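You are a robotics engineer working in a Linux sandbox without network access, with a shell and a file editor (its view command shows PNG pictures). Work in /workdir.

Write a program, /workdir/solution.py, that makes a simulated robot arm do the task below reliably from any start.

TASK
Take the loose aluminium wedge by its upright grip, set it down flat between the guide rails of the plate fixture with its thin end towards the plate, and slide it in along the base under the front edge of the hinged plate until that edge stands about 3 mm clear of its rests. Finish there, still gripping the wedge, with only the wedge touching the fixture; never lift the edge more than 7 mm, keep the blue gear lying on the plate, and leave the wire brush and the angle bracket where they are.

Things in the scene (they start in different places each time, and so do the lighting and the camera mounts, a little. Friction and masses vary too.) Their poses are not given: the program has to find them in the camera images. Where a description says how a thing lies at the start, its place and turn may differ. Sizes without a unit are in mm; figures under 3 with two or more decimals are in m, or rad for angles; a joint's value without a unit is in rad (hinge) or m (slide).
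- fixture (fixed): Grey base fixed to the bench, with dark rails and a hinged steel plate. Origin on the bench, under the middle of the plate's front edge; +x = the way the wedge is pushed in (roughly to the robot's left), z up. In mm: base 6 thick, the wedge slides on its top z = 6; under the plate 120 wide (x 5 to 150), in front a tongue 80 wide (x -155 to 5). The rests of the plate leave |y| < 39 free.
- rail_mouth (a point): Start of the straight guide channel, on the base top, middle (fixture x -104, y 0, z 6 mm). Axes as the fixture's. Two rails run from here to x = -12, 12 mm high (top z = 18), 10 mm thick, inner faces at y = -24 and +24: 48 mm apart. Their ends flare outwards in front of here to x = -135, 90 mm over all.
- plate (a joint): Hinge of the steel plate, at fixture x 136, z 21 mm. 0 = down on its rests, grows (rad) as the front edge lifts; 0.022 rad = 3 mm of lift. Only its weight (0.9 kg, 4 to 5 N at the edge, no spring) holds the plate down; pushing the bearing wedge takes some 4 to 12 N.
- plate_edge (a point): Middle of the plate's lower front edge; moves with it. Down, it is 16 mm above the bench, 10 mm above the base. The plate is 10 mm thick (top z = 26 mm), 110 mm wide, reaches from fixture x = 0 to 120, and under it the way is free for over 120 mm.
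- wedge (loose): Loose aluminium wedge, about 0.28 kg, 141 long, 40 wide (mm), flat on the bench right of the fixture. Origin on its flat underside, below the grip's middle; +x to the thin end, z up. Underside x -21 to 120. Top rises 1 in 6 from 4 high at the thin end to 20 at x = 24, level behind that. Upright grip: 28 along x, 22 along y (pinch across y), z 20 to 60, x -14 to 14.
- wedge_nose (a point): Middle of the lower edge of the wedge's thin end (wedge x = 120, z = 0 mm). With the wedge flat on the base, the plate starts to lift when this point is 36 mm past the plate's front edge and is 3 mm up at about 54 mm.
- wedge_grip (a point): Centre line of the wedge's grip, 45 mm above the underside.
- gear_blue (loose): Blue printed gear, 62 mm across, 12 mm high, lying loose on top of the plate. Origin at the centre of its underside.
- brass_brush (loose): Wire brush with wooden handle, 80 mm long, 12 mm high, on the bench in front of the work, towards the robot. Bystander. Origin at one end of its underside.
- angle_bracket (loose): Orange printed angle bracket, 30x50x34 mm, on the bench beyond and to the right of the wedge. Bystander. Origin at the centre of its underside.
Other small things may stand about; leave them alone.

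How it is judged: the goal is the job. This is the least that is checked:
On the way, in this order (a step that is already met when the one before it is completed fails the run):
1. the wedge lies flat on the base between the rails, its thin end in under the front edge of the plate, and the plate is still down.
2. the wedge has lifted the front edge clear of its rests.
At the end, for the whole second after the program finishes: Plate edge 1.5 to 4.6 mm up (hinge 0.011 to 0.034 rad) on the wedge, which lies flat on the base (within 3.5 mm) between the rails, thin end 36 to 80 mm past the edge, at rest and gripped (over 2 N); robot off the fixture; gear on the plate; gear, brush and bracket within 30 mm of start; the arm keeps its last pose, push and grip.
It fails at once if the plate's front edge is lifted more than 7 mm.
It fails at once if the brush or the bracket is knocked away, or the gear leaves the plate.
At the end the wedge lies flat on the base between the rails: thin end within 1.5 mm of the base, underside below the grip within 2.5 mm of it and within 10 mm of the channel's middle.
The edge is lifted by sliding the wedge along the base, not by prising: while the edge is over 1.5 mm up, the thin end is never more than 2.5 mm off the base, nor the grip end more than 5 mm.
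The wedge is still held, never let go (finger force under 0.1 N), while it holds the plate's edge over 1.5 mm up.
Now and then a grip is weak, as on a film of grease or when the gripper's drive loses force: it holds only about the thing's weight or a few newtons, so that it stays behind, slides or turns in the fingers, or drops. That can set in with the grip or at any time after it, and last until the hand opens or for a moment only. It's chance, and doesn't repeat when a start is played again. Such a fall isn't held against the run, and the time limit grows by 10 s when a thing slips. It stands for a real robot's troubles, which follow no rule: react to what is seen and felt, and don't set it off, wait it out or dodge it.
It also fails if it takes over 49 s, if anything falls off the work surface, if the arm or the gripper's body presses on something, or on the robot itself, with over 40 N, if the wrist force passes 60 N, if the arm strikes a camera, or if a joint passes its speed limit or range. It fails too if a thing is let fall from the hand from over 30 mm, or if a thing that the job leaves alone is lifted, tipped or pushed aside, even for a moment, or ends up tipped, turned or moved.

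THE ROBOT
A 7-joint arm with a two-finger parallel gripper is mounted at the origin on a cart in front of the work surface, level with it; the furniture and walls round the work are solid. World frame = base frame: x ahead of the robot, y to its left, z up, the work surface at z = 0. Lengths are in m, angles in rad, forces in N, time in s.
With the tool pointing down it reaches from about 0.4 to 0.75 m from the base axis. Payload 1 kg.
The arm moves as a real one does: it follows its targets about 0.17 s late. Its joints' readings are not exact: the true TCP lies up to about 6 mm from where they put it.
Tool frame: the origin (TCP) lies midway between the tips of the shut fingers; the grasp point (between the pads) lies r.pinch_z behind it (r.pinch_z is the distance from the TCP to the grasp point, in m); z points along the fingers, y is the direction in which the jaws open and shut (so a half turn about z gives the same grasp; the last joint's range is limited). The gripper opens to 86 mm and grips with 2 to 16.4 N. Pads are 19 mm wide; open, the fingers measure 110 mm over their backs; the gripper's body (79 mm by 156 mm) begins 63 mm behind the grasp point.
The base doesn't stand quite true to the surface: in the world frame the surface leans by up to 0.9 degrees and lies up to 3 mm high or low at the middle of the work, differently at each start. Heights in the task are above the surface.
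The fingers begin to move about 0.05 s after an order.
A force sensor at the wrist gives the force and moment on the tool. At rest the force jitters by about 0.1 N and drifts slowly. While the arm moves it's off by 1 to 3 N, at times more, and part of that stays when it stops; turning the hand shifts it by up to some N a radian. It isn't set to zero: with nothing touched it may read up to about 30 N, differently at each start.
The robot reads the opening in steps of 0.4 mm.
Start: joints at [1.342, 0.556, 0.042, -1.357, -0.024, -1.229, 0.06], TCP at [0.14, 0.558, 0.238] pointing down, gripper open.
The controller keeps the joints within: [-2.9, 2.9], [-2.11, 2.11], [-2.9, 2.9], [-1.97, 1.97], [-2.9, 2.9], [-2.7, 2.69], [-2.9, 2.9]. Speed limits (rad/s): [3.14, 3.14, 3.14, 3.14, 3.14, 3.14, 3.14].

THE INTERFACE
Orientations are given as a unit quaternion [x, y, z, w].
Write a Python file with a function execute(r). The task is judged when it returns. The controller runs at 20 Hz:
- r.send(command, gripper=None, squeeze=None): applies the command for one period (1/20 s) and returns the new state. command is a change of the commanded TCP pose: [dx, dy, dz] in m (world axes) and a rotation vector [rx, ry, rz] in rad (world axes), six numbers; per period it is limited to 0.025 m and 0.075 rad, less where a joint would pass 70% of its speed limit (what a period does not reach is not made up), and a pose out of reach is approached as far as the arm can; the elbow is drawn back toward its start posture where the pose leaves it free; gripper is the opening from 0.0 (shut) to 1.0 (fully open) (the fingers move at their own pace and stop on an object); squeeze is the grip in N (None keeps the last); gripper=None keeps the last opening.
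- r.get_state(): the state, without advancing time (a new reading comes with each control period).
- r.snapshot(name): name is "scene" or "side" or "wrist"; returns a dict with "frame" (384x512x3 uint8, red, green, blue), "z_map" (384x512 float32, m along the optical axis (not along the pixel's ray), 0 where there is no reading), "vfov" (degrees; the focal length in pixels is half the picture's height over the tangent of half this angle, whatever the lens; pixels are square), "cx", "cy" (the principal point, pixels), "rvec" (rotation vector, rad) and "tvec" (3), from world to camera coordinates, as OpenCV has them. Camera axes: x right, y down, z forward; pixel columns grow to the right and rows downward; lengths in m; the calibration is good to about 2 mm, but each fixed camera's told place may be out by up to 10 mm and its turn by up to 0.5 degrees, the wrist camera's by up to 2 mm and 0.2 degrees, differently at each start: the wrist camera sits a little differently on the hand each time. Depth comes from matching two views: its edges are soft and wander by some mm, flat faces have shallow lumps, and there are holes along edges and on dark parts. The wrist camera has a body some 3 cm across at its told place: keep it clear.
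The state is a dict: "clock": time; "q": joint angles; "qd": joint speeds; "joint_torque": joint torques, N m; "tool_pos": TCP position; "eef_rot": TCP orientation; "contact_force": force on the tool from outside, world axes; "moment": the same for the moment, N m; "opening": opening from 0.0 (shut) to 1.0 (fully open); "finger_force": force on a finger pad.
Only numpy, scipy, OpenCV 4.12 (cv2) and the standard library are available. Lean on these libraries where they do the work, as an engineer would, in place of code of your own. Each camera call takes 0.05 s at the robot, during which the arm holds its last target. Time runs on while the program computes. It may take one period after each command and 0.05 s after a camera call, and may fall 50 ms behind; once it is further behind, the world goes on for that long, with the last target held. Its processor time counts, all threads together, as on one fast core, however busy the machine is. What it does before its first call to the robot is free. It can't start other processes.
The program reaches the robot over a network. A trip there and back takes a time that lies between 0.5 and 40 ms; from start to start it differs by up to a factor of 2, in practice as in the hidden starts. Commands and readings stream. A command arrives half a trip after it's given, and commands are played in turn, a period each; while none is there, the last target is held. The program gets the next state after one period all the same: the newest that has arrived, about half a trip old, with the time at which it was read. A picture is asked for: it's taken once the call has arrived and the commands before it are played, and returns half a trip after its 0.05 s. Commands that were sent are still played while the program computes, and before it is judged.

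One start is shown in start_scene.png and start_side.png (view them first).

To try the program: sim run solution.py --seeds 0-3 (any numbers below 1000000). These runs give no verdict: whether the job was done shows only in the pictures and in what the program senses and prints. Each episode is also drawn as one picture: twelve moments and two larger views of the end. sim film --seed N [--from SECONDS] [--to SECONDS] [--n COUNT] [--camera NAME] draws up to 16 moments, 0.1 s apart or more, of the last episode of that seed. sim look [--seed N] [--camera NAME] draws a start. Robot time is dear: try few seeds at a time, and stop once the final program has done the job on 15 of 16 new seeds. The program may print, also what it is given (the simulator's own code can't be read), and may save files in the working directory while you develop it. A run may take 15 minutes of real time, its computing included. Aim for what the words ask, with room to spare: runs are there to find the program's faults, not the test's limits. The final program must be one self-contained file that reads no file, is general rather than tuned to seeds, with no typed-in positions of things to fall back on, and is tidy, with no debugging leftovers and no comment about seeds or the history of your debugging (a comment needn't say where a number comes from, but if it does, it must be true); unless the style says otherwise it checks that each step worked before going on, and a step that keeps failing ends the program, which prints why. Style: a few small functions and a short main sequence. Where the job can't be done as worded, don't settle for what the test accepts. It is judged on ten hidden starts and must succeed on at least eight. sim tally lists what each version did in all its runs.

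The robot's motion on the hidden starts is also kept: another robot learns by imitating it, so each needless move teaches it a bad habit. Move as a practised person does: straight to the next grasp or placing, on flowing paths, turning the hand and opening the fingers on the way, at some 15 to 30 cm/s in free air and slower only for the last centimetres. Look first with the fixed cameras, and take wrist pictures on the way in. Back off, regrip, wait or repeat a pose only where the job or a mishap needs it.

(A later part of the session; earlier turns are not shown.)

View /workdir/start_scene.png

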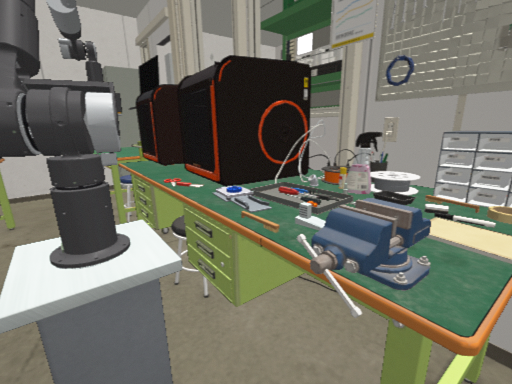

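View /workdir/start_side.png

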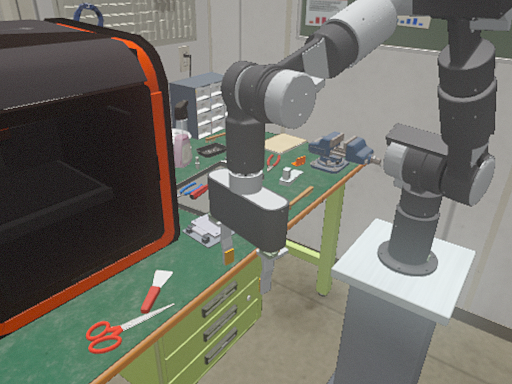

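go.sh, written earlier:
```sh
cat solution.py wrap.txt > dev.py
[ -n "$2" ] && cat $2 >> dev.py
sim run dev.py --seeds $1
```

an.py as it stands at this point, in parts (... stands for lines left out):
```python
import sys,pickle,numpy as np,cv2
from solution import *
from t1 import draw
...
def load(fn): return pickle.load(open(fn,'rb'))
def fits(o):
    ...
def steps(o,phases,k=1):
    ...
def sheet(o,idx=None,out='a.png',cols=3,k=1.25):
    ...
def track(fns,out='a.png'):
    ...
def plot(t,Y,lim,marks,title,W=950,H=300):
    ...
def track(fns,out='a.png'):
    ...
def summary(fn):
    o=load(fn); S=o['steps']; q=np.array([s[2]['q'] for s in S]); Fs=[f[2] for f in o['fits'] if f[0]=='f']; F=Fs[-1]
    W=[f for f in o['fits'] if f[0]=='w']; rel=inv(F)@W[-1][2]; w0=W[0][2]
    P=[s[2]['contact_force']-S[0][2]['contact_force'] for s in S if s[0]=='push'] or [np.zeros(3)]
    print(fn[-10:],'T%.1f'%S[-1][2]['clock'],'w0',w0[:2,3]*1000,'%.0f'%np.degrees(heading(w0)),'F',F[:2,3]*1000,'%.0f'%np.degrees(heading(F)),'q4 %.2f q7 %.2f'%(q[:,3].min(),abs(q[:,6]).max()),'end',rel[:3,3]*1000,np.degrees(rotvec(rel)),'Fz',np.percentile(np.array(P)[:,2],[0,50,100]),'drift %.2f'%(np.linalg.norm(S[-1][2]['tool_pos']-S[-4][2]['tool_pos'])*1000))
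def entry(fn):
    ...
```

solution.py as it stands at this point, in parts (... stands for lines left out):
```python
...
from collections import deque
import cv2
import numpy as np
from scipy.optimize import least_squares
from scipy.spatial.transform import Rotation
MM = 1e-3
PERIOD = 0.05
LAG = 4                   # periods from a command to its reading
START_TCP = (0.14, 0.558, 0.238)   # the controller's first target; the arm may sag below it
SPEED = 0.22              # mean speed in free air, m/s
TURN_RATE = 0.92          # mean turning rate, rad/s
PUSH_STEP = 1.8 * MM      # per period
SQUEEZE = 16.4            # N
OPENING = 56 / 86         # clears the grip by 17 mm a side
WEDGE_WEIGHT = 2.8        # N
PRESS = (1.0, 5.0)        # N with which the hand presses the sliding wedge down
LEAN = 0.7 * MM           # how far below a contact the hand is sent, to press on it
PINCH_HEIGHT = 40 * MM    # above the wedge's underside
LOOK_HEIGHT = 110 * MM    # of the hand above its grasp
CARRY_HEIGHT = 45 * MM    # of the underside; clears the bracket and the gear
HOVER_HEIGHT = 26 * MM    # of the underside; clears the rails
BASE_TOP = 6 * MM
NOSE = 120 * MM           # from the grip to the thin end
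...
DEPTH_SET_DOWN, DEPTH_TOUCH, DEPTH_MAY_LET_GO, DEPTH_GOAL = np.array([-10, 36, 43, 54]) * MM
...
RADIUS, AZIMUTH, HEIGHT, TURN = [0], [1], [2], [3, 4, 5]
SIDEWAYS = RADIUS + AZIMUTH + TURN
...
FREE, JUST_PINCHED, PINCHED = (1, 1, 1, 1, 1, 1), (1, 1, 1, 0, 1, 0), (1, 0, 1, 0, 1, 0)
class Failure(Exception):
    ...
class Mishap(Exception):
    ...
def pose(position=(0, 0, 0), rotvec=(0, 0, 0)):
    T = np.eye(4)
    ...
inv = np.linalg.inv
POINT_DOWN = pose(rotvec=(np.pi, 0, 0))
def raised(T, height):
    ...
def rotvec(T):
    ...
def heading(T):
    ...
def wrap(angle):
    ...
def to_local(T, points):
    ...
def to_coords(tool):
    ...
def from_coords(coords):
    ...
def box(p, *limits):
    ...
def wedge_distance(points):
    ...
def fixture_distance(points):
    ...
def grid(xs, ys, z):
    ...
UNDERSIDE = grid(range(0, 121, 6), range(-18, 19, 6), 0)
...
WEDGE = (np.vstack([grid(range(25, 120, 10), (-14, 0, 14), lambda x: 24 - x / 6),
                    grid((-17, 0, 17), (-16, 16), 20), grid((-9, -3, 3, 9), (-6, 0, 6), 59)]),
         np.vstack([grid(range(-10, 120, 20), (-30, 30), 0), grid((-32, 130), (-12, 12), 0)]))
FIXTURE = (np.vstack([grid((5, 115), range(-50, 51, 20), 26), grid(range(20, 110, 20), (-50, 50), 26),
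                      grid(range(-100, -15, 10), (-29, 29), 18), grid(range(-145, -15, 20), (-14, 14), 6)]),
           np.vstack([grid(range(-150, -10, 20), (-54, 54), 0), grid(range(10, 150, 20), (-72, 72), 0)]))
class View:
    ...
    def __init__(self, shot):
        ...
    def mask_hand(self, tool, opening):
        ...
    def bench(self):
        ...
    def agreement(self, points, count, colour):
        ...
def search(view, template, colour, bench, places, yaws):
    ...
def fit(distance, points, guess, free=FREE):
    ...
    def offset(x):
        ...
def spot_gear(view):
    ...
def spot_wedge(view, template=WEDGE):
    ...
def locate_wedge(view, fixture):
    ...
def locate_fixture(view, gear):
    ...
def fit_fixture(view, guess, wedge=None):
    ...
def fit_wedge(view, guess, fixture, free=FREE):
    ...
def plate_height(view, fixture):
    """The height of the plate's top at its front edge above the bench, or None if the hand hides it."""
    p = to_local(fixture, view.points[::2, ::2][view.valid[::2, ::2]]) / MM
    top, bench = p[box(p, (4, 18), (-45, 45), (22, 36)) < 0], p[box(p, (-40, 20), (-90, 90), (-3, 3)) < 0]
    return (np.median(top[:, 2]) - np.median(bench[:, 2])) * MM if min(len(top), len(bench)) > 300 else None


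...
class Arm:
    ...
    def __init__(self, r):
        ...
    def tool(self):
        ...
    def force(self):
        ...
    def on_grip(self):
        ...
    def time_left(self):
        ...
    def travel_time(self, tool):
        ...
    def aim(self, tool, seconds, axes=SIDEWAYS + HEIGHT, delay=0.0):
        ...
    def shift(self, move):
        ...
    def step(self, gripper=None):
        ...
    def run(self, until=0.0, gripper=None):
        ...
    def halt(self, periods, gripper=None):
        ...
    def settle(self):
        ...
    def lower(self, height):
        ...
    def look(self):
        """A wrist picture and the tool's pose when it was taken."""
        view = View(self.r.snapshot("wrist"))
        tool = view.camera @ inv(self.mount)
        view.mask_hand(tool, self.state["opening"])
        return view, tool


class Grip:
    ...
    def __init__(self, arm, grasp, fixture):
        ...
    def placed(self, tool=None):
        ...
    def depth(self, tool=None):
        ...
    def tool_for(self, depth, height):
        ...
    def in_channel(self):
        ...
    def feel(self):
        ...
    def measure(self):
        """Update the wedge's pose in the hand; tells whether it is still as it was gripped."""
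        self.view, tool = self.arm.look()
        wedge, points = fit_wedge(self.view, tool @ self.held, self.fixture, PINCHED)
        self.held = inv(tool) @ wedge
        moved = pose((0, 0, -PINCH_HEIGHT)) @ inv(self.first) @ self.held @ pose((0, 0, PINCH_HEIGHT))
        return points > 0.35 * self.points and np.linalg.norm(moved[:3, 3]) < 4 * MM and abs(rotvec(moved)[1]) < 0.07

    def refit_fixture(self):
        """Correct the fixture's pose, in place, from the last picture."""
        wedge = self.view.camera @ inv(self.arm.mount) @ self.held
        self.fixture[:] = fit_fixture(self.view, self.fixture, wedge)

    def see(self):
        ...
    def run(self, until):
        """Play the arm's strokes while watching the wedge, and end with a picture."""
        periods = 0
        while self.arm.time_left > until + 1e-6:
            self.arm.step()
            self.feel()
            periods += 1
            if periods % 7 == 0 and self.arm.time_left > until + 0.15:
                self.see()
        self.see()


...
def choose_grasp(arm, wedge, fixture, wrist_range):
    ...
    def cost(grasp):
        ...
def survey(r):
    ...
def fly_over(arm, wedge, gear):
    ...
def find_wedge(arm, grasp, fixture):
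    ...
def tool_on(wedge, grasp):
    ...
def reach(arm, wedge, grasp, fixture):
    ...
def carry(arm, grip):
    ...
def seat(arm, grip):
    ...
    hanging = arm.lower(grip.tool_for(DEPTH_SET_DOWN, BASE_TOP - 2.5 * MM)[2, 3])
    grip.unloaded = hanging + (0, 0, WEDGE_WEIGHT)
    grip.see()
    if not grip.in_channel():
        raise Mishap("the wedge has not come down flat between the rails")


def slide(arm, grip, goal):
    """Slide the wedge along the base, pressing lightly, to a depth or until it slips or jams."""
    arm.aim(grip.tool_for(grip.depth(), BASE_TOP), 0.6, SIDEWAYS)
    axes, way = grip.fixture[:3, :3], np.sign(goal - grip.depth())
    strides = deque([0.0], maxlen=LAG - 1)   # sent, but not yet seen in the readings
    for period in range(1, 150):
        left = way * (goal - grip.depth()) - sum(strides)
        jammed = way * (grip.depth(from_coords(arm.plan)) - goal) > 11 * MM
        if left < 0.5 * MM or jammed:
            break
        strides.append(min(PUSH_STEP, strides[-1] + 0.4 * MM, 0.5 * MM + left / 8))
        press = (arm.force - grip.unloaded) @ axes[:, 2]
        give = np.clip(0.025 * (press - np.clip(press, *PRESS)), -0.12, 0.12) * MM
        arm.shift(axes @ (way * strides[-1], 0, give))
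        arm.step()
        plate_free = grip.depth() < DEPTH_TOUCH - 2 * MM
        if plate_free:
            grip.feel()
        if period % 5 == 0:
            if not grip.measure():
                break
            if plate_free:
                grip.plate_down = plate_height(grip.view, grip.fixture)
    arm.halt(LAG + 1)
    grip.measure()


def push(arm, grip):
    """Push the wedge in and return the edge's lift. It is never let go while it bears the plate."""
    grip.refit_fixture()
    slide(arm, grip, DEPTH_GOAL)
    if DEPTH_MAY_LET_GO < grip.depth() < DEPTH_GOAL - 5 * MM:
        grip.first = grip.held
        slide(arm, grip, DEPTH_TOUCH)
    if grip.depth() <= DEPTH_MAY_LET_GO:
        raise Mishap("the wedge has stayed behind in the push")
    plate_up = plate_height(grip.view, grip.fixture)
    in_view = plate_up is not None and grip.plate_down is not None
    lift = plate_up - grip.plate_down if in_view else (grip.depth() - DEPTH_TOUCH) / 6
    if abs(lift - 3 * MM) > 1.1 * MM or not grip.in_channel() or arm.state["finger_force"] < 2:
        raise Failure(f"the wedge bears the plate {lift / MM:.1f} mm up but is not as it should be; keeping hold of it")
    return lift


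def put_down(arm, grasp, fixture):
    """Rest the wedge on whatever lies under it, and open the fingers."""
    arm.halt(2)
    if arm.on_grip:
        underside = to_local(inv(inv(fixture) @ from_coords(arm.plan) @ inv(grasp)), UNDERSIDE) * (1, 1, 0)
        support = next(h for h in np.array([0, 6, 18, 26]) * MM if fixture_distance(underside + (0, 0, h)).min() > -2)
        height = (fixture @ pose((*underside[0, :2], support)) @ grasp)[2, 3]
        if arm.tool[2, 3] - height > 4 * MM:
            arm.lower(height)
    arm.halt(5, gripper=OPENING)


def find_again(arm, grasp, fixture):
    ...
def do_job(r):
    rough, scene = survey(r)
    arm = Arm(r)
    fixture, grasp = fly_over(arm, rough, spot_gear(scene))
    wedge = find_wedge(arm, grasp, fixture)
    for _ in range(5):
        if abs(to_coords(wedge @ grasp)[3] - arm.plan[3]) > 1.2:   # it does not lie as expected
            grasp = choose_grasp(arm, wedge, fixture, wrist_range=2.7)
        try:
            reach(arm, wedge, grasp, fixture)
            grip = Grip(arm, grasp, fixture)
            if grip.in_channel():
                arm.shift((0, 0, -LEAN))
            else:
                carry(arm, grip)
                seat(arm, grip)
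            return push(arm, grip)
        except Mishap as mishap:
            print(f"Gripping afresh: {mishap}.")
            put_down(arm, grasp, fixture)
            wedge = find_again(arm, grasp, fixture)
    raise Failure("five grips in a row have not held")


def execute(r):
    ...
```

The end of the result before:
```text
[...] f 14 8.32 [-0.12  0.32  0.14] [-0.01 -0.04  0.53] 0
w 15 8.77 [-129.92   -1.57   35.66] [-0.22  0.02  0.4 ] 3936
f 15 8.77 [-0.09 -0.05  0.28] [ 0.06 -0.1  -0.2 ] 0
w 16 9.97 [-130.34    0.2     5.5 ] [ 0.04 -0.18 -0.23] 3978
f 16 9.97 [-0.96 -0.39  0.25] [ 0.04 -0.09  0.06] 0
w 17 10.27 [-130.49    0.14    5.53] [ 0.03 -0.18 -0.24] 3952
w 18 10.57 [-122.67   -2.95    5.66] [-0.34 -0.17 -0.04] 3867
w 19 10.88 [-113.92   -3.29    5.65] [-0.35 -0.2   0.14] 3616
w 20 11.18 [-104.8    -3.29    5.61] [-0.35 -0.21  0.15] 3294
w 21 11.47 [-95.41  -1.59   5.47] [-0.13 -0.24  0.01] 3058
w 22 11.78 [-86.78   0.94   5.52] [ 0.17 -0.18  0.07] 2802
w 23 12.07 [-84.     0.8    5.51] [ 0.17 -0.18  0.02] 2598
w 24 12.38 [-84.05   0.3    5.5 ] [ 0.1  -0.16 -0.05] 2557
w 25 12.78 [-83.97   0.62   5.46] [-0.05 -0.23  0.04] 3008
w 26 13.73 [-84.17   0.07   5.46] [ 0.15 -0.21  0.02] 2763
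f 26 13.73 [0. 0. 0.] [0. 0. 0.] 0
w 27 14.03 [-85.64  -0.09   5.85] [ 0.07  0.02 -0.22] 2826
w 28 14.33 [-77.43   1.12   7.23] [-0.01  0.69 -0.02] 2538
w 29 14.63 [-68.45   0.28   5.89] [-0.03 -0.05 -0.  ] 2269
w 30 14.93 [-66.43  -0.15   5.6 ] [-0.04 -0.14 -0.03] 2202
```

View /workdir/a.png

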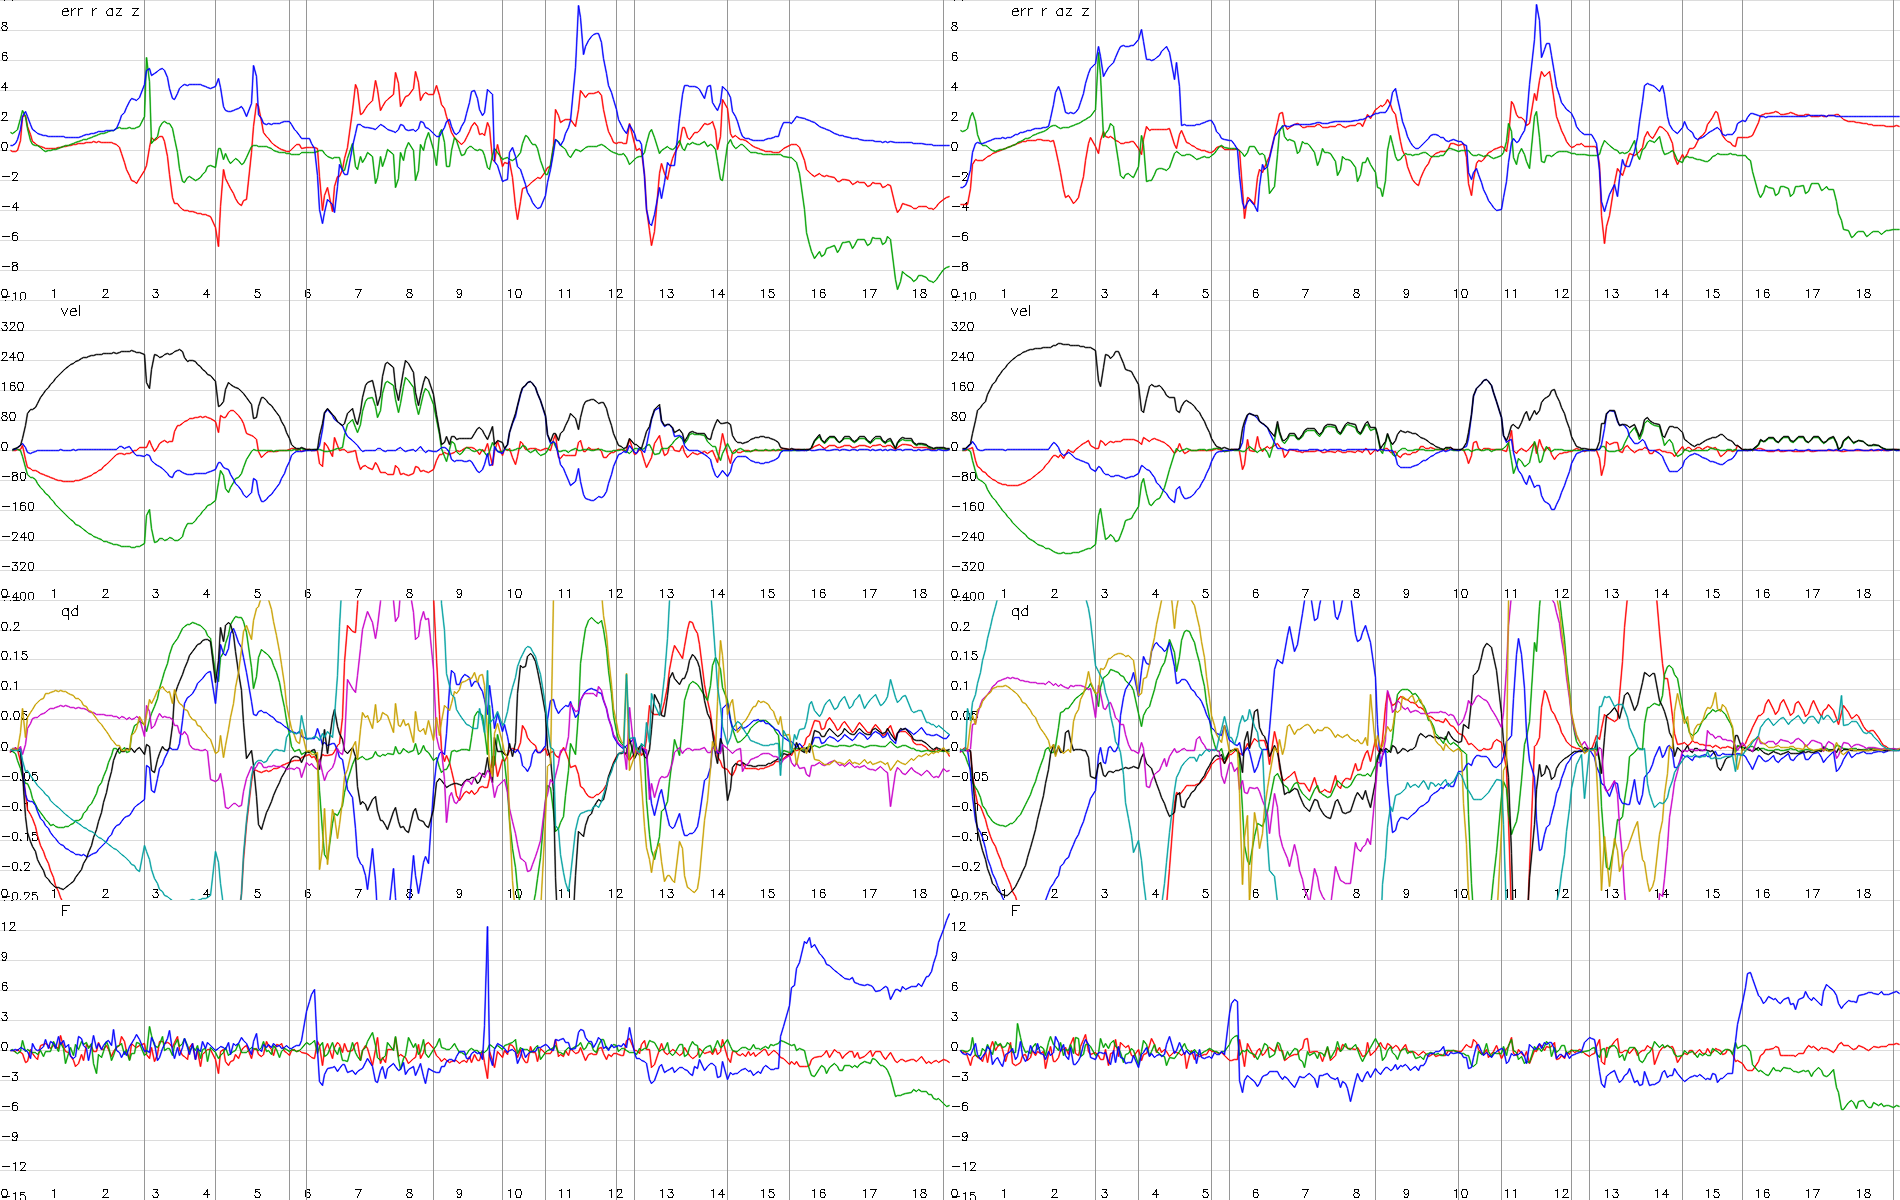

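```bash
cd /workdir; python3 -c "
from an import *
import glob
f=sorted(glob.glob('d/run*'))+sorted(glob.glob('d/old/*'))[2:6]
ims=[]
for x in f:
  o=load(x); S=o['steps']; i0=[i for i,s in enumerate(S) if s[0]=='carry'][0]; S=S[i0-2:i0+90]
  t=np.array([s[2]['clock'] for s in S]); M=np.array([Rotation.from_quat(s[2]['eef_rot']).inv().apply(s[2]['moment']) for s in S]); F=np.array([s[2]['contact_force'][2] for s in S])
  m=[t[i]-t[0] for i in range(1,len(S)) if S[i][0]!=S[i-1][0]]
  ims.append(plot(t-t[0],np.c_[M-M[14],(F-F[14])/30],.2,m,x,H=260))
ims.append(ims[0]*0)
cv2.imwrite('a.png',np.hstack([np.vstack(ims[:4]),np.vstack(ims[4:8])]))"
```

View /workdir/a.png

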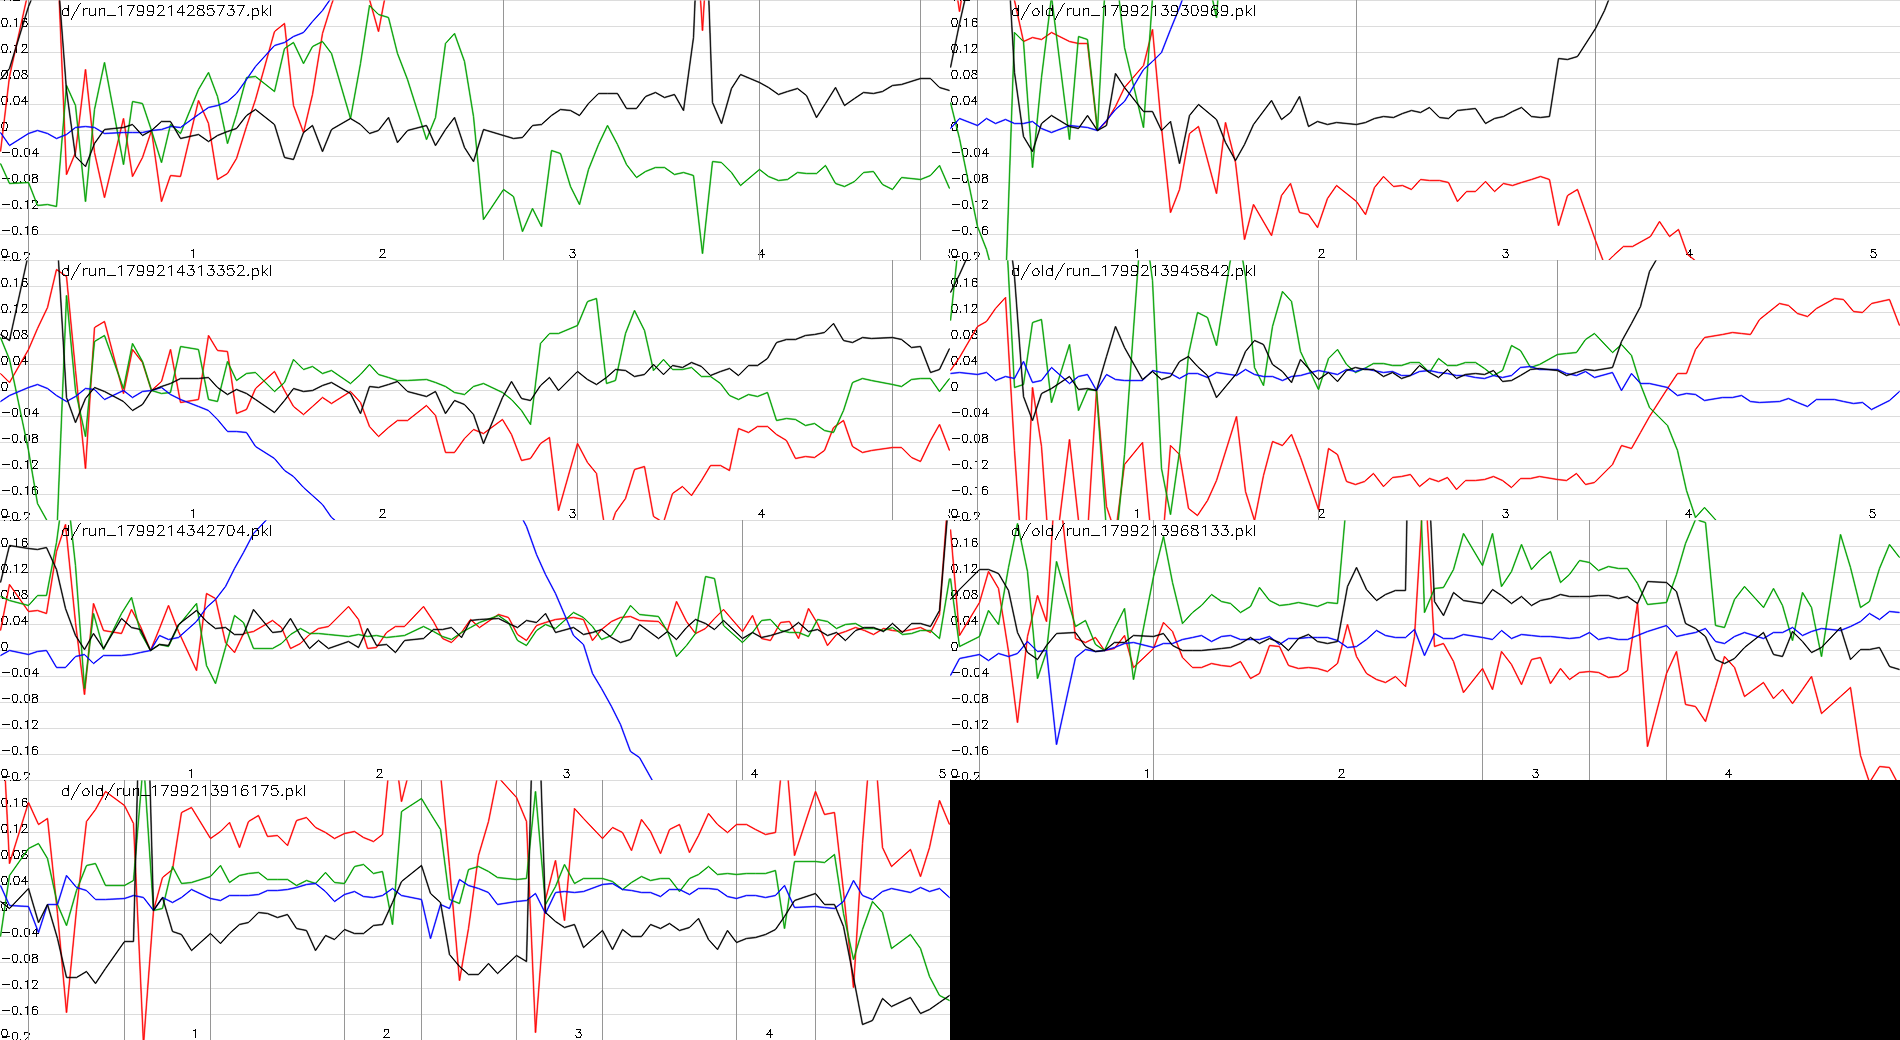

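```bash
cd /workdir; python3 - <<'E'
s=open('solution.py').read()
def rep(a,b):
    global s
    assert s.count(a)==1,a
    s=s.replace(a,b)
rep("arm.shift((0, 0, -LEAN))","arm.shift((0, 0, -2 * LEAN))")
rep("periods % 7 == 0","periods % 8 == 0")
rep('''    arm.halt(LAG + 1)
    grip.measure()
''','''    arm.halt(LAG)
    for _ in range(20):   # watch it come to rest
        before = grip.view.camera[:3, 3]
        grip.measure()
        if np.linalg.norm(grip.view.camera[:3, 3] - before) < 0.1 * MM:
            break
''')
rep('''        view = View(self.r.snapshot("wrist"))
        tool =''','''        view = View(self.r.snapshot("wrist"))
        self.state = self.r.get_state()
        tool =''')
open('solution.py','w').write(s)
w=open('wrap.txt').read()
w=w.replace("    for _ in range(3): _LOG['steps'].append(('after',np.zeros(6),r.send(np.zeros(6))))\n","""    for _ in range(18):
        c=View(r.snapshot('wrist')).camera; _LOG['steps'].append(('after',np.zeros(6),r.get_state())); _LOG.setdefault('cam',[]).append(c[:3,3])
""")
open('wrap.txt','w').write(w)
a=open('an.py').read()
a=a.replace("S[-4][2]['tool_pos'])*1000))","S[-18][2]['tool_pos'])*1000),'cam %.2f'%(np.ptp(o['cam'],axis=0).max()*1000),'ff',round(S[-1][2]['finger_force'],1))")
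open('an.py','w').write(a)
E
mv d/run* d/old; bash go.sh 28; bash go.sh 100-103
python3 -c "
from an import *
import glob
f=sorted(glob.glob('d/run*'))
for x in f: summary(x); entry(x)
track(f[:2])"
```

```text
seed 28: ran (16.1 s)
  peaks (forces smoothed over 0.04 s; joint_speed as a share of its limit): {'wrist_N': 16.47, 'joint_speed': 0.47}
  printed:
    Done: the plate's edge is 3.6 mm up.
    d/run_1799214422877.pkl
seed 28 drawn, picture: /workdir/pics/film_21_28.png
1 run
seed 100: ran (17.11 s)
  peaks (forces smoothed over 0.04 s; joint_speed as a share of its limit): {'wrist_N': 8.2, 'joint_speed': 0.42}
  printed:
    Done: the plate's edge is 4.0 mm up.
    d/run_1799214458665.pkl
seed 101: ran (15.97 s)
  peaks (forces smoothed over 0.04 s; joint_speed as a share of its limit): {'wrist_N': 13.57, 'joint_speed': 0.37}
  printed:
    Done: the plate's edge is 3.2 mm up.
    d/run_1799214449057.pkl
seed 102: ran (16.94 s)
  peaks (forces smoothed over 0.04 s; joint_speed as a share of its limit): {'wrist_N': 8.96, 'joint_speed': 0.24}
  printed:
    Gripping afresh: the wedge has slipped in the fingers.
    Done: the plate's edge is 2.5 mm up.
    d/run_1799214451271.pkl
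seed 103: ran (14.6 s)
  peaks (forces smoothed over 0.04 s; joint_speed as a share of its limit): {'wrist_N': 8.6, 'joint_speed': 0.18}
  printed:
    Done: the plate's edge is 2.5 mm up.
    d/run_1799214446831.pkl
seed 100 drawn, picture: /workdir/pics/film_25_100.png
seed 101 drawn, picture: /workdir/pics/film_25_101.png
seed 102 drawn, picture: /workdir/pics/film_25_102.png
seed 103 drawn, picture: /workdir/pics/film_25_103.png
4 run
422877.pkl T14.7 w0 [ 536.43 -245.  ] -164 F [499.77 199.5 ] 81 q4 -1.75 q7 1.85 end [-62.64  -0.37   5.74] [ 0.09 -0.16 -0.37] Fz [ 7.83 11.55 16.85] drift 0.06 cam 0.17 ff 16.4
   y grip/nose at rail height [-0.75 -0.7 ] seated [-0.93 -0.86]
446831.pkl T13.2 w0 [ 462.05 -249.27] 25 F [462.03 176.5 ] 97 q4 -1.91 q7 1.52 end [-67.37  -1.92   5.72] [-0.29 -0.04 -0.  ] Fz [4.77 6.07 8.41] drift 0.03 cam 0.07 ff 16.3
   y grip/nose at rail height [1.69 1.38] seated [-0.23 -0.61]
449057.pkl T14.5 w0 [515.2  -42.18] -113 F [441.14 172.78] 92 q4 -1.80 q7 1.30 end [-65.12   0.38   5.62] [ 0.03 -0.19 -0.64] Fz [ 3.51  7.45 12.38] drift 0.02 cam 0.01 ff 16.4
   y grip/nose at rail height [-0.08 -1.76] seated [ 0.47 -0.92]
451271.pkl T15.5 w0 [ 423.88 -237.7 ] 87 F [429.76 190.92] 86 q4 -1.96 q7 2.12 end [-65.83   0.44   5.65] [ 0.03 -0.15 -0.  ] Fz [4.29 5.3  8.94] drift 0.01 cam 0.05 ff 16.4
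   y grip/nose at rail height [0.55 0.37] seated [0.74 0.73]
458665.pkl T15.7 w0 [ 441.87 -113.12] -85 F [499.1  177.56] 80 q4 -1.91 q7 1.99 end [-60.28   0.58   5.6 ] [ 0.04 -0.05 -0.13] Fz [2.66 6.21 8.22] drift 0.02 cam 0.03 ff 16.4
   y grip/nose at rail height [-0.83 -0.84] seated [-1.54 -1.48]
```

```bash
cd /workdir; python3 -c "
from an import *
import glob
f=sorted(glob.glob('d/run*'))
for x in (f[0],f[4]):
  o=load(x); F=[g[2] for g in o['fits'] if g[0]=='f'][-1]; S=o['steps']; c=np.cumsum([s[1][:3] for s in S],0)+(.14,.558,.238)
  for (ph,_,s),cc in list(zip(S,c))[-48:-6]: print(ph,round(s['clock'],2),to_local(F,cc)*1000,to_local(F,s['tool_pos'])*1000,(s['contact_force']-S[0][2]['contact_force'])@F[:3,:3],s['qd']*100)
  for k,i,W,*_ in o['fits'][-12:]: print(round(o['pics'][i][2]['clock'],2),(inv(F)@W)[:3,3]*1000,(plate_height(View(o['pics'][i][1]),F) or 0)*1000)
"
```

```text
push 11.72 [-93.84  -0.01  34.96] [-107.37   -1.96   34.86] [-2.77  0.38 12.93] [ 2.53  0.06  2.54  1.72 -4.3  -1.35  8.88]
push 11.77 [-92.04  -0.01  35.08] [-106.29   -1.92   34.86] [-3.13  0.33 12.95] [ 2.85  0.07  3.03  2.03 -4.71 -1.27  9.84]
push 11.82 [-90.24  -0.01  35.2 ] [-104.85   -1.88   34.86] [-2.74  0.05 12.86] [ 3.67  0.01  3.8   2.32 -4.61 -0.98 10.4 ]
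push 11.87 [-88.44  -0.01  35.32] [-103.04   -1.88   34.88] [-2.23  0.06 12.6 ] [ 4.1   0.1   4.31  2.86 -4.87 -1.36 11.12]
push 11.97 [-86.64  -0.01  35.44] [-99.38  -1.8   34.88] [-2.41  0.46 12.03] [ 3.13  0.06  3.46  2.17 -3.84 -0.93  8.71]
push 12.02 [-84.84  -0.01  35.56] [-98.07  -1.74  34.91] [-2.39  0.27 11.55] [ 2.56  0.07  2.8   1.64 -4.58 -1.16  9.09]
push 12.07 [-83.04  -0.01  35.68] [-97.    -1.7   34.91] [-2.56  0.5  11.71] [ 2.56  0.05  3.24  2.17 -5.   -1.33 10.16]
push 12.12 [-81.24  -0.01  35.8 ] [-95.55  -1.69  34.93] [-2.27  0.22 11.32] [ 3.25  0.17  3.98  2.6  -4.92 -1.13 10.79]
push 12.17 [-79.44  -0.01  35.92] [-93.72  -1.65  34.94] [-2.05  0.12 11.14] [ 3.75 -0.06  4.51  3.05 -5.32 -1.45 11.24]
push 12.27 [-77.64  -0.01  36.04] [-90.08  -1.58  34.96] [-2.11  0.44 10.45] [ 3.01 -0.06  3.59  2.2  -3.9  -0.97  8.75]
push 12.32 [-75.84  -0.01  36.15] [-88.78  -1.51  34.97] [-2.16  0.25 10.79] [ 2.17  0.22  3.08  1.89 -4.73 -1.46  9.24]
push 12.37 [-74.04  -0.01  36.27] [-87.68  -1.5   34.98] [-2.45  0.28 10.51] [ 1.97  0.06  3.63  2.17 -4.95 -1.2  10.32]
push 12.42 [-72.24  -0.01  36.39] [-86.26  -1.47  34.97] [-2.64 -0.06  9.95] [ 3.03  0.11  4.33  2.55 -5.21 -1.17 10.7 ]
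push 12.47 [-70.44  -0.01  36.49] [-84.47  -1.44  34.99] [-2.52 -0.13  9.76] [ 3.59  0.03  4.87  2.89 -5.46 -1.35 11.37]
push 12.57 [-68.64  -0.01  36.56] [-82.9   -1.39  34.99] [-4.53 -0.04  8.3 ] [-0.95  0.08  1.96  1.01 -4.32 -2.05  5.08]
push 12.62 [-66.84  -0.01  36.62] [-82.75  -1.31  34.98] [-5.33  0.12  8.12] [ 1.54  0.04  2.3   1.25 -4.61 -1.37  7.4 ]
push 12.68 [-65.04  -0.01  36.68] [-81.57  -1.16  34.98] [-5.07 -0.02  8.09] [ 2.66 -0.01  4.31  2.36 -4.55 -1.53  9.69]
push 12.72 [-63.33  -0.01  36.73] [-79.88  -1.11  35.  ] [-4.49  0.11  8.31] [ 3.08 -0.16  4.91  2.86 -5.43 -1.34 10.56]
push 12.78 [-61.81  -0.01  36.79] [-78.07  -1.07  35.02] [-4.53 -0.03  8.38] [ 2.91  0.16  4.85  2.91 -6.07 -1.63 10.94]
push 12.88 [-60.7   -0.01  36.86] [-74.95  -1.03  35.02] [-4.47  0.71  7.83] [ 1.99 -0.    3.83  2.22 -4.43 -0.82  8.19]
push 12.93 [-59.69  -0.01  36.9 ] [-73.83  -1.02  35.05] [-4.45  0.42  8.41] [ 1.26  0.02  3.61  1.65 -5.08 -1.02  7.97]
push 12.97 [-58.73  -0.01  36.97] [-73.07  -1.04  35.04] [-4.56  0.46  9.58] [ 0.7  -0.02  3.71  1.74 -6.95 -1.87  8.48]
push 13.03 [-57.8   -0.01  37.06] [-72.38  -1.03  35.03] [-5.01  0.23  9.5 ] [ 0.39 -0.3   3.94  1.43 -5.94 -0.98  8.13]
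push 13.07 [-56.93  -0.01  37.15] [-71.65  -1.08  35.03] [-5.02  0.35 10.8 ] [ 0.28 -0.37  4.27  1.44 -6.09 -0.76  8.11]
push 13.18 [-56.23  -0.01  37.27] [-70.18  -1.22  35.03] [-5.04  0.87 11.09] [-0.19 -0.83  4.18  0.49 -3.71  0.68  6.37]
push 13.22 [-55.59  -0.01  37.39] [-69.42  -1.21  35.03] [-5.3   0.42 10.05] [ 0.19 -0.83  3.92  0.4  -4.78  0.07  6.78]
push 13.28 [-55.59  -0.01  37.39] [-68.6   -1.22  35.05] [-5.12  0.04  9.77] [-0.19 -0.85  4.57  0.36 -4.84  0.32  6.63]
push 13.32 [-55.59  -0.01  37.39] [-67.83  -1.2   35.05] [-4.96 -0.05  9.16] [-0.11 -0.94  4.78 -0.04 -5.1   0.59  6.61]
push 13.38 [-55.59  -0.01  37.39] [-66.97  -1.09  35.06] [-4.57 -0.27  8.93] [-0.17 -1.13  4.8   0.07 -5.2   0.17  6.04]
push 13.43 [-55.59  -0.01  37.39] [-66.07  -0.96  35.06] [-4.78 -0.48  8.27] [ 0.1  -1.12  5.16 -0.14 -5.06  0.6   5.57]
after 13.78 [-55.59  -0.01  37.39] [-63.02  -0.33  35.07] [-4.16 -0.8   6.89] [ 0.12 -0.24  0.34  0.05 -0.3   0.11  0.28]
after 13.83 [-55.59  -0.01  37.39] [-63.    -0.34  35.09] [-4.29 -0.57  6.82] [-0.16 -0.13  0.03  0.04 -0.   -0.03  0.16]
after 13.88 [-55.59  -0.01  37.39] [-62.98  -0.33  35.09] [-4.31 -0.72  6.72] [ 0.   -0.07  0.    0.07 -0.16  0.07 -0.01]
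after 13.93 [-55.59  -0.01  37.39] [-62.99  -0.34  35.08] [-4.3  -0.73  6.74] [ 0.07  0.07  0.11 -0.03 -0.19 -0.24  0.02]
after 13.98 [-55.59  -0.01  37.39] [-62.98  -0.32  35.07] [-4.22 -0.77  6.78] [-0.17  0.01  0.1  -0.03  0.17  0.11 -0.07]
after 14.03 [-55.59  -0.01  37.39] [-62.99  -0.31  35.07] [-4.13 -0.74  6.68] [-0.06  0.08 -0.1   0.05 -0.32  0.04  0.05]
after 14.08 [-55.59  -0.01  37.39] [-62.98  -0.33  35.07] [-4.29 -0.72  6.64] [-0.02 -0.04 -0.12  0.13  0.02  0.14 -0.06]
after 14.13 [-55.59  -0.01  37.39] [-63.    -0.33  35.09] [-4.21 -0.76  6.7 ] [ 0.05 -0.12 -0.01  0.02 -0.1   0.05  0.19]
after 14.19 [-55.59  -0.01  37.39] [-62.99  -0.32  35.07] [-4.23 -0.86  6.87] [-0.14 -0.04 -0.03  0.02  0.06 -0.02  0.09]
after 14.24 [-55.59  -0.01  37.39] [-62.98  -0.33  35.09] [-4.2  -0.72  6.88] [ 0.07  0.09 -0.06  0.04 -0.12 -0.1   0.12]
after 14.29 [-55.59  -0.01  37.39] [-62.96  -0.33  35.08] [-4.25 -0.69  6.79] [-0.07  0.08  0.11  0.04  0.02 -0.04  0.06]
after 14.34 [-55.59  -0.01  37.39] [-62.98  -0.33  35.08] [-4.18 -0.72  6.82] [-0.12  0.15  0.02  0.05  0.13 -0.07 -0.09]
11.62 [-111.87   -2.22    5.53] 0
11.92 [-102.61   -1.96    5.53] 0
12.22 [-93.22  -1.73   5.59] 0
12.53 [-83.58  -1.48   5.64] 0
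12.82 [-77.55  -1.06   5.67] 0
13.12 [-71.09  -1.07   5.74] 0
13.47 [-65.53  -0.94   5.74] 0
13.53 [-64.54  -0.76   5.77] 0
13.57 [-63.57  -0.57   5.71] 0
13.62 [-62.91  -0.43   5.74] 0
13.68 [-62.73  -0.38   5.76] 0
13.73 [-62.64  -0.37   5.74] 0
push 12.53 [-97.46  -0.48  33.63] [-111.31   -0.7    34.93] [-1.77  0.3   7.2 ] [ 3.39 -1.26  6.22  1.76 -6.69  0.02 12.86]
push 12.62 [-95.66  -0.48  33.7 ] [-107.43   -0.62   34.89] [-0.66  0.39  7.12] [ 2.84 -0.95  4.94  1.42 -5.3   0.09 10.08]
push 12.68 [-93.86  -0.48  33.77] [-106.14   -0.61   34.93] [-1.19  0.58  7.08] [ 1.73 -0.73  4.39  0.89 -6.04 -0.2  10.14]
push 12.72 [-92.06  -0.48  33.83] [-105.06   -0.6    34.93] [-1.87  0.34  6.71] [ 1.83 -0.84  4.73  0.91 -6.59 -0.06 11.5 ]
push 12.78 [-90.26  -0.48  33.89] [-103.69   -0.6    34.92] [-2.21  0.51  6.04] [ 2.67 -1.07  5.69  1.4  -6.52  0.09 12.22]
push 12.82 [-88.46  -0.48  33.93] [-101.91   -0.6    34.92] [-1.8   0.89  6.15] [ 2.92 -1.01  6.18  1.86 -7.   -0.05 12.68]
push 12.93 [-86.66  -0.48  33.97] [-98.25  -0.61  34.92] [-1.44  1.03  6.32] [ 2.52 -0.74  4.95  1.48 -5.17 -0.07  9.86]
push 12.97 [-84.86  -0.48  34.02] [-96.97  -0.6   34.93] [-1.91  0.38  6.41] [ 1.67 -0.62  4.42  1.09 -6.15 -0.22 10.27]
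push 13.03 [-83.06  -0.48  34.07] [-95.91  -0.62  34.94] [-1.58  0.64  6.13] [ 1.55 -0.61  4.99  1.22 -6.67 -0.08 11.18]
push 13.07 [-81.26  -0.48  34.11] [-94.53  -0.65  34.94] [-2.2   0.85  6.24] [ 2.31 -0.84  5.51  1.77 -6.77  0.08 12.19]
push 13.12 [-79.46  -0.48  34.16] [-92.78  -0.72  34.95] [-1.62  0.66  6.23] [ 2.97 -0.93  6.27  1.91 -6.92 -0.25 12.65]
push 13.22 [-77.66  -0.48  34.2 ] [-89.13  -0.74  34.94] [-1.2   0.67  5.79] [ 2.42 -0.6   4.9   1.53 -5.36  0.01  9.77]
push 13.28 [-75.86  -0.48  34.23] [-87.9   -0.75  34.95] [-1.17  0.93  5.85] [ 1.58 -0.62  4.36  1.2  -6.15 -0.05 10.14]
push 13.32 [-74.06  -0.48  34.27] [-86.82  -0.75  34.94] [-1.65  0.72  5.38] [ 1.74 -0.62  4.84  1.37 -6.68 -0.3  11.17]
push 13.38 [-72.26  -0.48  34.29] [-85.43  -0.8   34.95] [-1.24  1.26  5.1 ] [ 2.24 -0.72  5.68  1.81 -6.67  0.02 12.17]
push 13.43 [-70.46  -0.48  34.31] [-83.71  -0.91  34.98] [-1.18  0.86  5.78] [ 2.59 -0.87  6.35  2.18 -7.01 -0.18 12.7 ]
push 13.53 [-68.66  -0.48  34.34] [-82.68  -0.92  34.96] [-4.01  0.25  4.75] [-1.19 -0.17  2.71  0.72 -5.65 -1.8   6.58]
push 13.57 [-66.86  -0.48  34.35] [-82.38  -0.85  34.96] [-5.22  0.15  5.39] [ 1.42 -0.08  4.15  2.22 -5.98 -2.17 12.61]
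push 13.62 [-65.06  -0.48  34.37] [-80.53  -0.93  34.96] [-4.88  0.24  5.08] [ 4.1  -0.44  6.52  3.1  -5.73  0.06 11.55]
push 13.68 [-63.38  -0.48  34.39] [-78.01  -0.94  34.95] [-4.12 -0.    5.33] [ 3.58 -0.77  7.06  2.93 -6.11 -0.71 11.84]
push 13.72 [-62.    -0.48  34.41] [-75.91  -0.94  34.97] [-4.28  0.35  5.63] [ 2.28 -0.66  6.13  2.25 -7.47 -0.64 11.91]
push 13.82 [-61.02  -0.48  34.43] [-73.23  -0.89  34.96] [-4.37 -0.46  5.06] [ 1.35 -0.66  4.78  1.08 -5.38 -0.18  9.07]
push 13.88 [-60.09  -0.48  34.44] [-72.12  -0.89  34.97] [-4.49 -0.18  5.  ] [ 0.6  -0.79  4.81  0.86 -5.88 -0.17  8.66]
push 13.93 [-59.2   -0.48  34.46] [-71.22  -0.89  34.98] [-4.28 -0.06  4.97] [-0.14 -1.17  5.31  0.41 -6.55 -0.31  8.94]
push 13.97 [-58.37  -0.48  34.47] [-70.4   -0.85  34.97] [-4.6   0.09  5.25] [-0.32 -1.29  5.54  0.38 -6.85  0.07  9.23]
push 14.03 [-57.61  -0.48  34.49] [-69.46  -0.83  34.98] [-4.61 -0.05  4.81] [ 0.07 -1.27  6.17  0.43 -6.8   0.18  9.64]
push 14.12 [-57.61  -0.48  34.49] [-67.24  -0.71  34.98] [-4.   -0.27  4.69] [ 0.36 -1.19  4.99  0.46 -5.2   0.37  6.75]
push 14.18 [-57.61  -0.48  34.49] [-66.46  -0.64  34.98] [-4.49 -0.3   4.23] [-0.36 -1.16  4.66 -0.3  -5.42  0.41  6.35]
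push 14.22 [-57.61  -0.48  34.49] [-65.85  -0.55  34.99] [-4.48 -0.14  3.57] [-0.32 -1.05  5.03 -0.22 -5.7   0.24  6.24]
push 14.28 [-57.61  -0.48  34.49] [-64.9   -0.42  34.99] [-4.58 -0.34  2.65] [ 0.42 -1.55  6.07 -0.1  -5.8   0.37  6.  ]
after 14.79 [-57.61  -0.48  34.49] [-60.08   0.25  35.01] [-4.61 -0.    4.67] [-0.11 -0.02 -0.01 -0.09  0.11 -0.13 -0.03]
after 14.84 [-57.61  -0.48  34.49] [-60.11   0.25  34.99] [-4.58 -0.02  4.58] [-0.05  0.02  0.1   0.08 -0.02  0.08 -0.08]
after 14.89 [-57.61  -0.48  34.49] [-60.11   0.27  35.  ] [-4.46 -0.18  4.6 ] [-0.04  0.09  0.38  0.02 -1.16 -0.3   0.87]
after 14.94 [-57.61  -0.48  34.49] [-60.09   0.25  34.99] [-4.55 -0.01  4.53] [ 0.02  0.    0.11 -0.09  0.13  0.11 -0.03]
after 14.99 [-57.61  -0.48  34.49] [-60.09   0.26  34.99] [-4.37 -0.01  4.6 ] [-0.23  0.06 -0.09  0.09  0.07 -0.22  0.06]
after 15.04 [-57.61  -0.48  34.49] [-60.1    0.27  34.98] [-4.48 -0.02  4.63] [ 0.19 -0.07  0.01 -0.08 -0.08  0.03  0.16]
after 15.09 [-57.61  -0.48  34.49] [-60.1    0.26  34.98] [-4.56 -0.01  4.59] [-0.1   0.02  0.15 -0.13  0.26 -0.02  0.01]
after 15.14 [-57.61  -0.48  34.49] [-60.1    0.27  34.99] [-4.33  0.    4.44] [ 0.   -0.02  0.03 -0.06 -0.21  0.1   0.15]
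after 15.2 [-57.61  -0.48  34.49] [-60.09   0.27  34.98] [-4.51  0.12  4.4 ] [-0.11  0.01  0.06 -0.03  0.21  0.06 -0.11]
after 15.25 [-57.61  -0.48  34.49] [-60.11   0.26  34.99] [-4.53 -0.1   4.59] [ 0.03  0.06 -0.02  0.1  -0.01  0.16  0.  ]
after 15.3 [-57.61  -0.48  34.49] [-60.09   0.27  34.99] [-4.49 -0.03  4.41] [-0.01 -0.04  0.08 -0.06 -0.05  0.24  0.09]
after 15.35 [-57.61  -0.48  34.49] [-60.1    0.3   34.98] [-4.43  0.01  4.56] [-0.03 -0.01 -0.09 -0.04 -0.04 -0.01 -0.08]
13.47 [-83.95  -0.63   5.49] 0
13.78 [-76.18  -0.66   5.52] 0
14.07 [-69.6   -0.56   5.52] 0
14.33 [-65.08  -0.12   5.59] 0
14.38 [-63.42   0.14   5.6 ] 0
14.43 [-62.37   0.34   5.54] 0
14.48 [-61.71   0.42   5.57] 0
14.53 [-61.24   0.47   5.54] 0
14.58 [-60.83   0.51   5.58] 0
14.63 [-60.51   0.56   5.58] 0
14.68 [-60.3    0.58   5.58] 0
14.73 [-60.28   0.58   5.6 ] 0
```

```bash
cd /workdir; python3 - <<'E'
s=open('solution.py').read()
def rep(a,b):
    global s
    assert s.count(a)==1,a
    s=s.replace(a,b)
rep(s[s.index("def slide"):s.index("def put_down")],'''def slide(arm, grip, goal):
    """Slide the wedge along the base to a depth, pressing lightly. Stops, and returns False, if it slips."""
    def commanded():
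        return grip.depth(from_coords(arm.plan))

    arm.aim(grip.tool_for(commanded(), BASE_TOP), 0.6, SIDEWAYS)
    axes, way = grip.fixture[:3, :3], np.sign(goal - grip.depth())
    lead = max(way * (commanded() - grip.depth()), 4.5 * MM)   # the arm gives way under the load
    strides = deque([0.0], maxlen=LAG - 1)                     # sent, but not yet seen in the readings
    for period in range(1, 150):
        left = min(way * (goal - grip.depth()) - sum(strides), way * (goal - commanded()) + lead)
        if left < 0.4 * MM:
            break
        strides.append(min(PUSH_STEP, strides[-1] + 0.4 * MM, 0.5 * MM + left / 6))
        press = (arm.force - grip.unloaded) @ axes[:, 2]
        give = np.clip(0.025 * (press - np.clip(press, *PRESS)), -0.12, 0.12) * MM
        arm.shift(axes @ (way * strides[-1], 0, give))
        arm.step()
        plate_free = grip.depth() < DEPTH_TOUCH - 2 * MM
        if plate_free:
            grip.feel()
        if period % 5 == 0:
            if not grip.measure():
                break
            if plate_free:
                grip.plate_down = plate_height(grip.view, grip.fixture)
    return grip.come_to_rest()


def push(arm, grip):
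    """Push the wedge in and return the edge's lift. The wedge is not let go while it bears the plate."""
    grip.refit_fixture()
    if slide(arm, grip, DEPTH_GOAL) and grip.depth() < DEPTH_GOAL - 3 * MM:
        slide(arm, grip, DEPTH_GOAL)
    if DEPTH_MAY_LET_GO < grip.depth() < DEPTH_GOAL - 5 * MM:   # stuck half way: ease the plate down first
        grip.first = grip.held
        slide(arm, grip, DEPTH_TOUCH)
    if grip.depth() <= DEPTH_MAY_LET_GO:
        raise Mishap("the wedge has stayed behind in the push")
    plate_up = plate_height(grip.view, grip.fixture)
    in_view = plate_up is not None and grip.plate_down is not None
    lift = (plate_up - grip.plate_down) / 0.92 if in_view else (grip.depth() - DEPTH_TOUCH) / 6
    for fault, words in ((abs(lift - 3 * MM) > 1.1 * MM, "that is too far from 3 mm"),
                         (not grip.in_channel(), "the wedge is not flat between the rails"),
                         (arm.state["finger_force"] < 2, "the grip is weak")):
        if fault:
            raise Failure(f"the edge is {lift / MM:.1f} mm up, but {words}; keeping hold of the wedge")
    return lift


''')
rep("(plate_up - grip.plate_down) / 0.92 if","plate_up - grip.plate_down if")
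rep('''    return (np.median(top[:, 2]) - np.median(bench[:, 2])) * MM if min(len(top), len(bench)) > 300 else None''','''    if min(len(top), len(bench)) < 300:
        return None
    return np.median((top[:, 2] - np.median(bench[:, 2]) - 26) / (1 - top[:, 0] / 136)) * MM''')
rep('''"""The height of the plate's top at its front edge above the bench, or None if the hand hides it."""''','''"""The edge's lift as read from the plate's top (biased by up to 1 mm), or None if the hand hides it."""''')
rep('''    def refit_fixture(self):''','''    def come_to_rest(self):
        """Stop, watch until the hand is still, and tell whether the wedge is still as it was gripped."""
        self.arm.halt(LAG - 1)
        for _ in range(20):
            before = self.view.camera[:3, 3]
            steady = self.measure()
            if np.linalg.norm(self.view.camera[:3, 3] - before) < 0.15 * MM:
                break
        return steady

    def refit_fixture(self):''')
open('solution.py','w').write(s)
E
mv d/run* d/old; bash go.sh 100;  bash go.sh 104-108
python3 -c "
from an import *
import glob
f=sorted(glob.glob('d/run*'))
for x in f: summary(x); entry(x)
track(f[:2])"
```

```text
seed 100: ran (16.86 s)
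  peaks (forces smoothed over 0.04 s; joint_speed as a share of its limit): {'wrist_N': 8.24, 'joint_speed': 0.42}
  printed:
    Done: the plate's edge is 3.1 mm up.
    d/run_1799214522063.pkl
seed 100 drawn, picture: /workdir/pics/film_26_100.png
1 run
seed 104: ran (15.67 s)
  peaks (forces smoothed over 0.04 s; joint_speed as a share of its limit): {'wrist_N': 22.38, 'joint_speed': 0.46}
  printed:
    Done: the plate's edge is 2.9 mm up.
    d/run_1799214547897.pkl
seed 105: ran (16.01 s)
  peaks (forces smoothed over 0.04 s; joint_speed as a share of its limit): {'wrist_N': 15.91, 'joint_speed': 0.5}
  printed:
    Done: the plate's edge is 2.6 mm up.
    d/run_1799214549274.pkl
seed 106: ran (15.07 s)
  peaks (forces smoothed over 0.04 s; joint_speed as a share of its limit): {'wrist_N': 8.42, 'joint_speed': 0.32}
  printed:
    Done: the plate's edge is 2.6 mm up.
    d/run_1799214544790.pkl
seed 107: ran (13.62 s)
  peaks (forces smoothed over 0.04 s; joint_speed as a share of its limit): {'wrist_N': 8.11, 'joint_speed': 0.18}
  printed:
    Done: the plate's edge is 2.6 mm up.
    d/run_1799214542327.pkl
seed 108: ran (14.95 s)
  peaks (forces smoothed over 0.04 s; joint_speed as a share of its limit): {'wrist_N': 8.0, 'joint_speed': 0.18}
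  printed:
    Done: the plate's edge is 2.8 mm up.
    d/run_1799214559411.pkl
seed 104 drawn, picture: /workdir/pics/film_31_104.png
seed 105 drawn, picture: /workdir/pics/film_31_105.png
seed 106 drawn, picture: /workdir/pics/film_31_106.png
seed 107 drawn, picture: /workdir/pics/film_31_107.png
seed 108 drawn, picture: /workdir/pics/film_31_108.png
5 run
522063.pkl T15.4 w0 [ 441.87 -113.12] -85 F [499.1  177.56] 80 q4 -1.91 q7 1.99 end [-65.45   0.4    5.58] [ 0.04 -0.15 -0.2 ] Fz [3.74 6.24 8.2 ] drift 0.01 cam 0.01 ff 16.4
   y grip/nose at rail height [-0.83 -0.84] seated [-1.54 -1.48]
542327.pkl T12.2 w0 [ 393.14 -200.43] 60 F [453.49 105.97] 94 q4 -1.92 q7 1.75 end [-66.23  -0.15   5.46] [-0.07 -0.16  0.05] Fz [3.03 6.69 7.61] drift 0.05 cam 0.07 ff 16.3
   y grip/nose at rail height [0.35 0.39] seated [0.66 0.73]
544790.pkl T13.6 w0 [433.47 -85.32] -45 F [453.31 139.69] 89 q4 -1.95 q7 1.58 end [-67.09   0.48   5.55] [-0.07 -0.06 -0.02] Fz [4.33 6.19 8.68] drift 0.02 cam 0.04 ff 16.3
   y grip/nose at rail height [1.18 1.22] seated [1.15 1.2 ]
547897.pkl T14.2 w0 [ 502.74 -209.29] 168 F [499.67 185.32] 82 q4 -1.75 q7 1.80 end [-66.65  -0.61   5.56] [ 0.1   0.06 -0.58] Fz [ 7.06 14.24 22.12] drift 0.03 cam 0.01 ff 16.4
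   y grip/nose at rail height [-0.67 -1.01] seated [-1.27 -1.62]
549274.pkl T14.6 w0 [ 486.94 -260.54] -172 F [485.5  209.09] 90 q4 -1.72 q7 1.75 end [-68.41   0.27   5.55] [ 0.16 -0.21 -0.71] Fz [ 4.78 10.35 15.99] drift 0.76 cam 1.24 ff 16.4
   y grip/nose at rail height [-1.2  -1.65] seated [-0.76 -1.21]
559411.pkl T13.5 w0 [ 385.93 -249.43] -4 F [501.1  178.84] 87 q4 -1.88 q7 1.33 end [-66.93  -2.17   5.75] [-0.26 -0.02 -0.01] Fz [4.62 5.59 7.51] drift 0.02 cam 0.02 ff 16.4
   y grip/nose at rail height [2.82 2.04] seated [ 0.36 -0.54]
```

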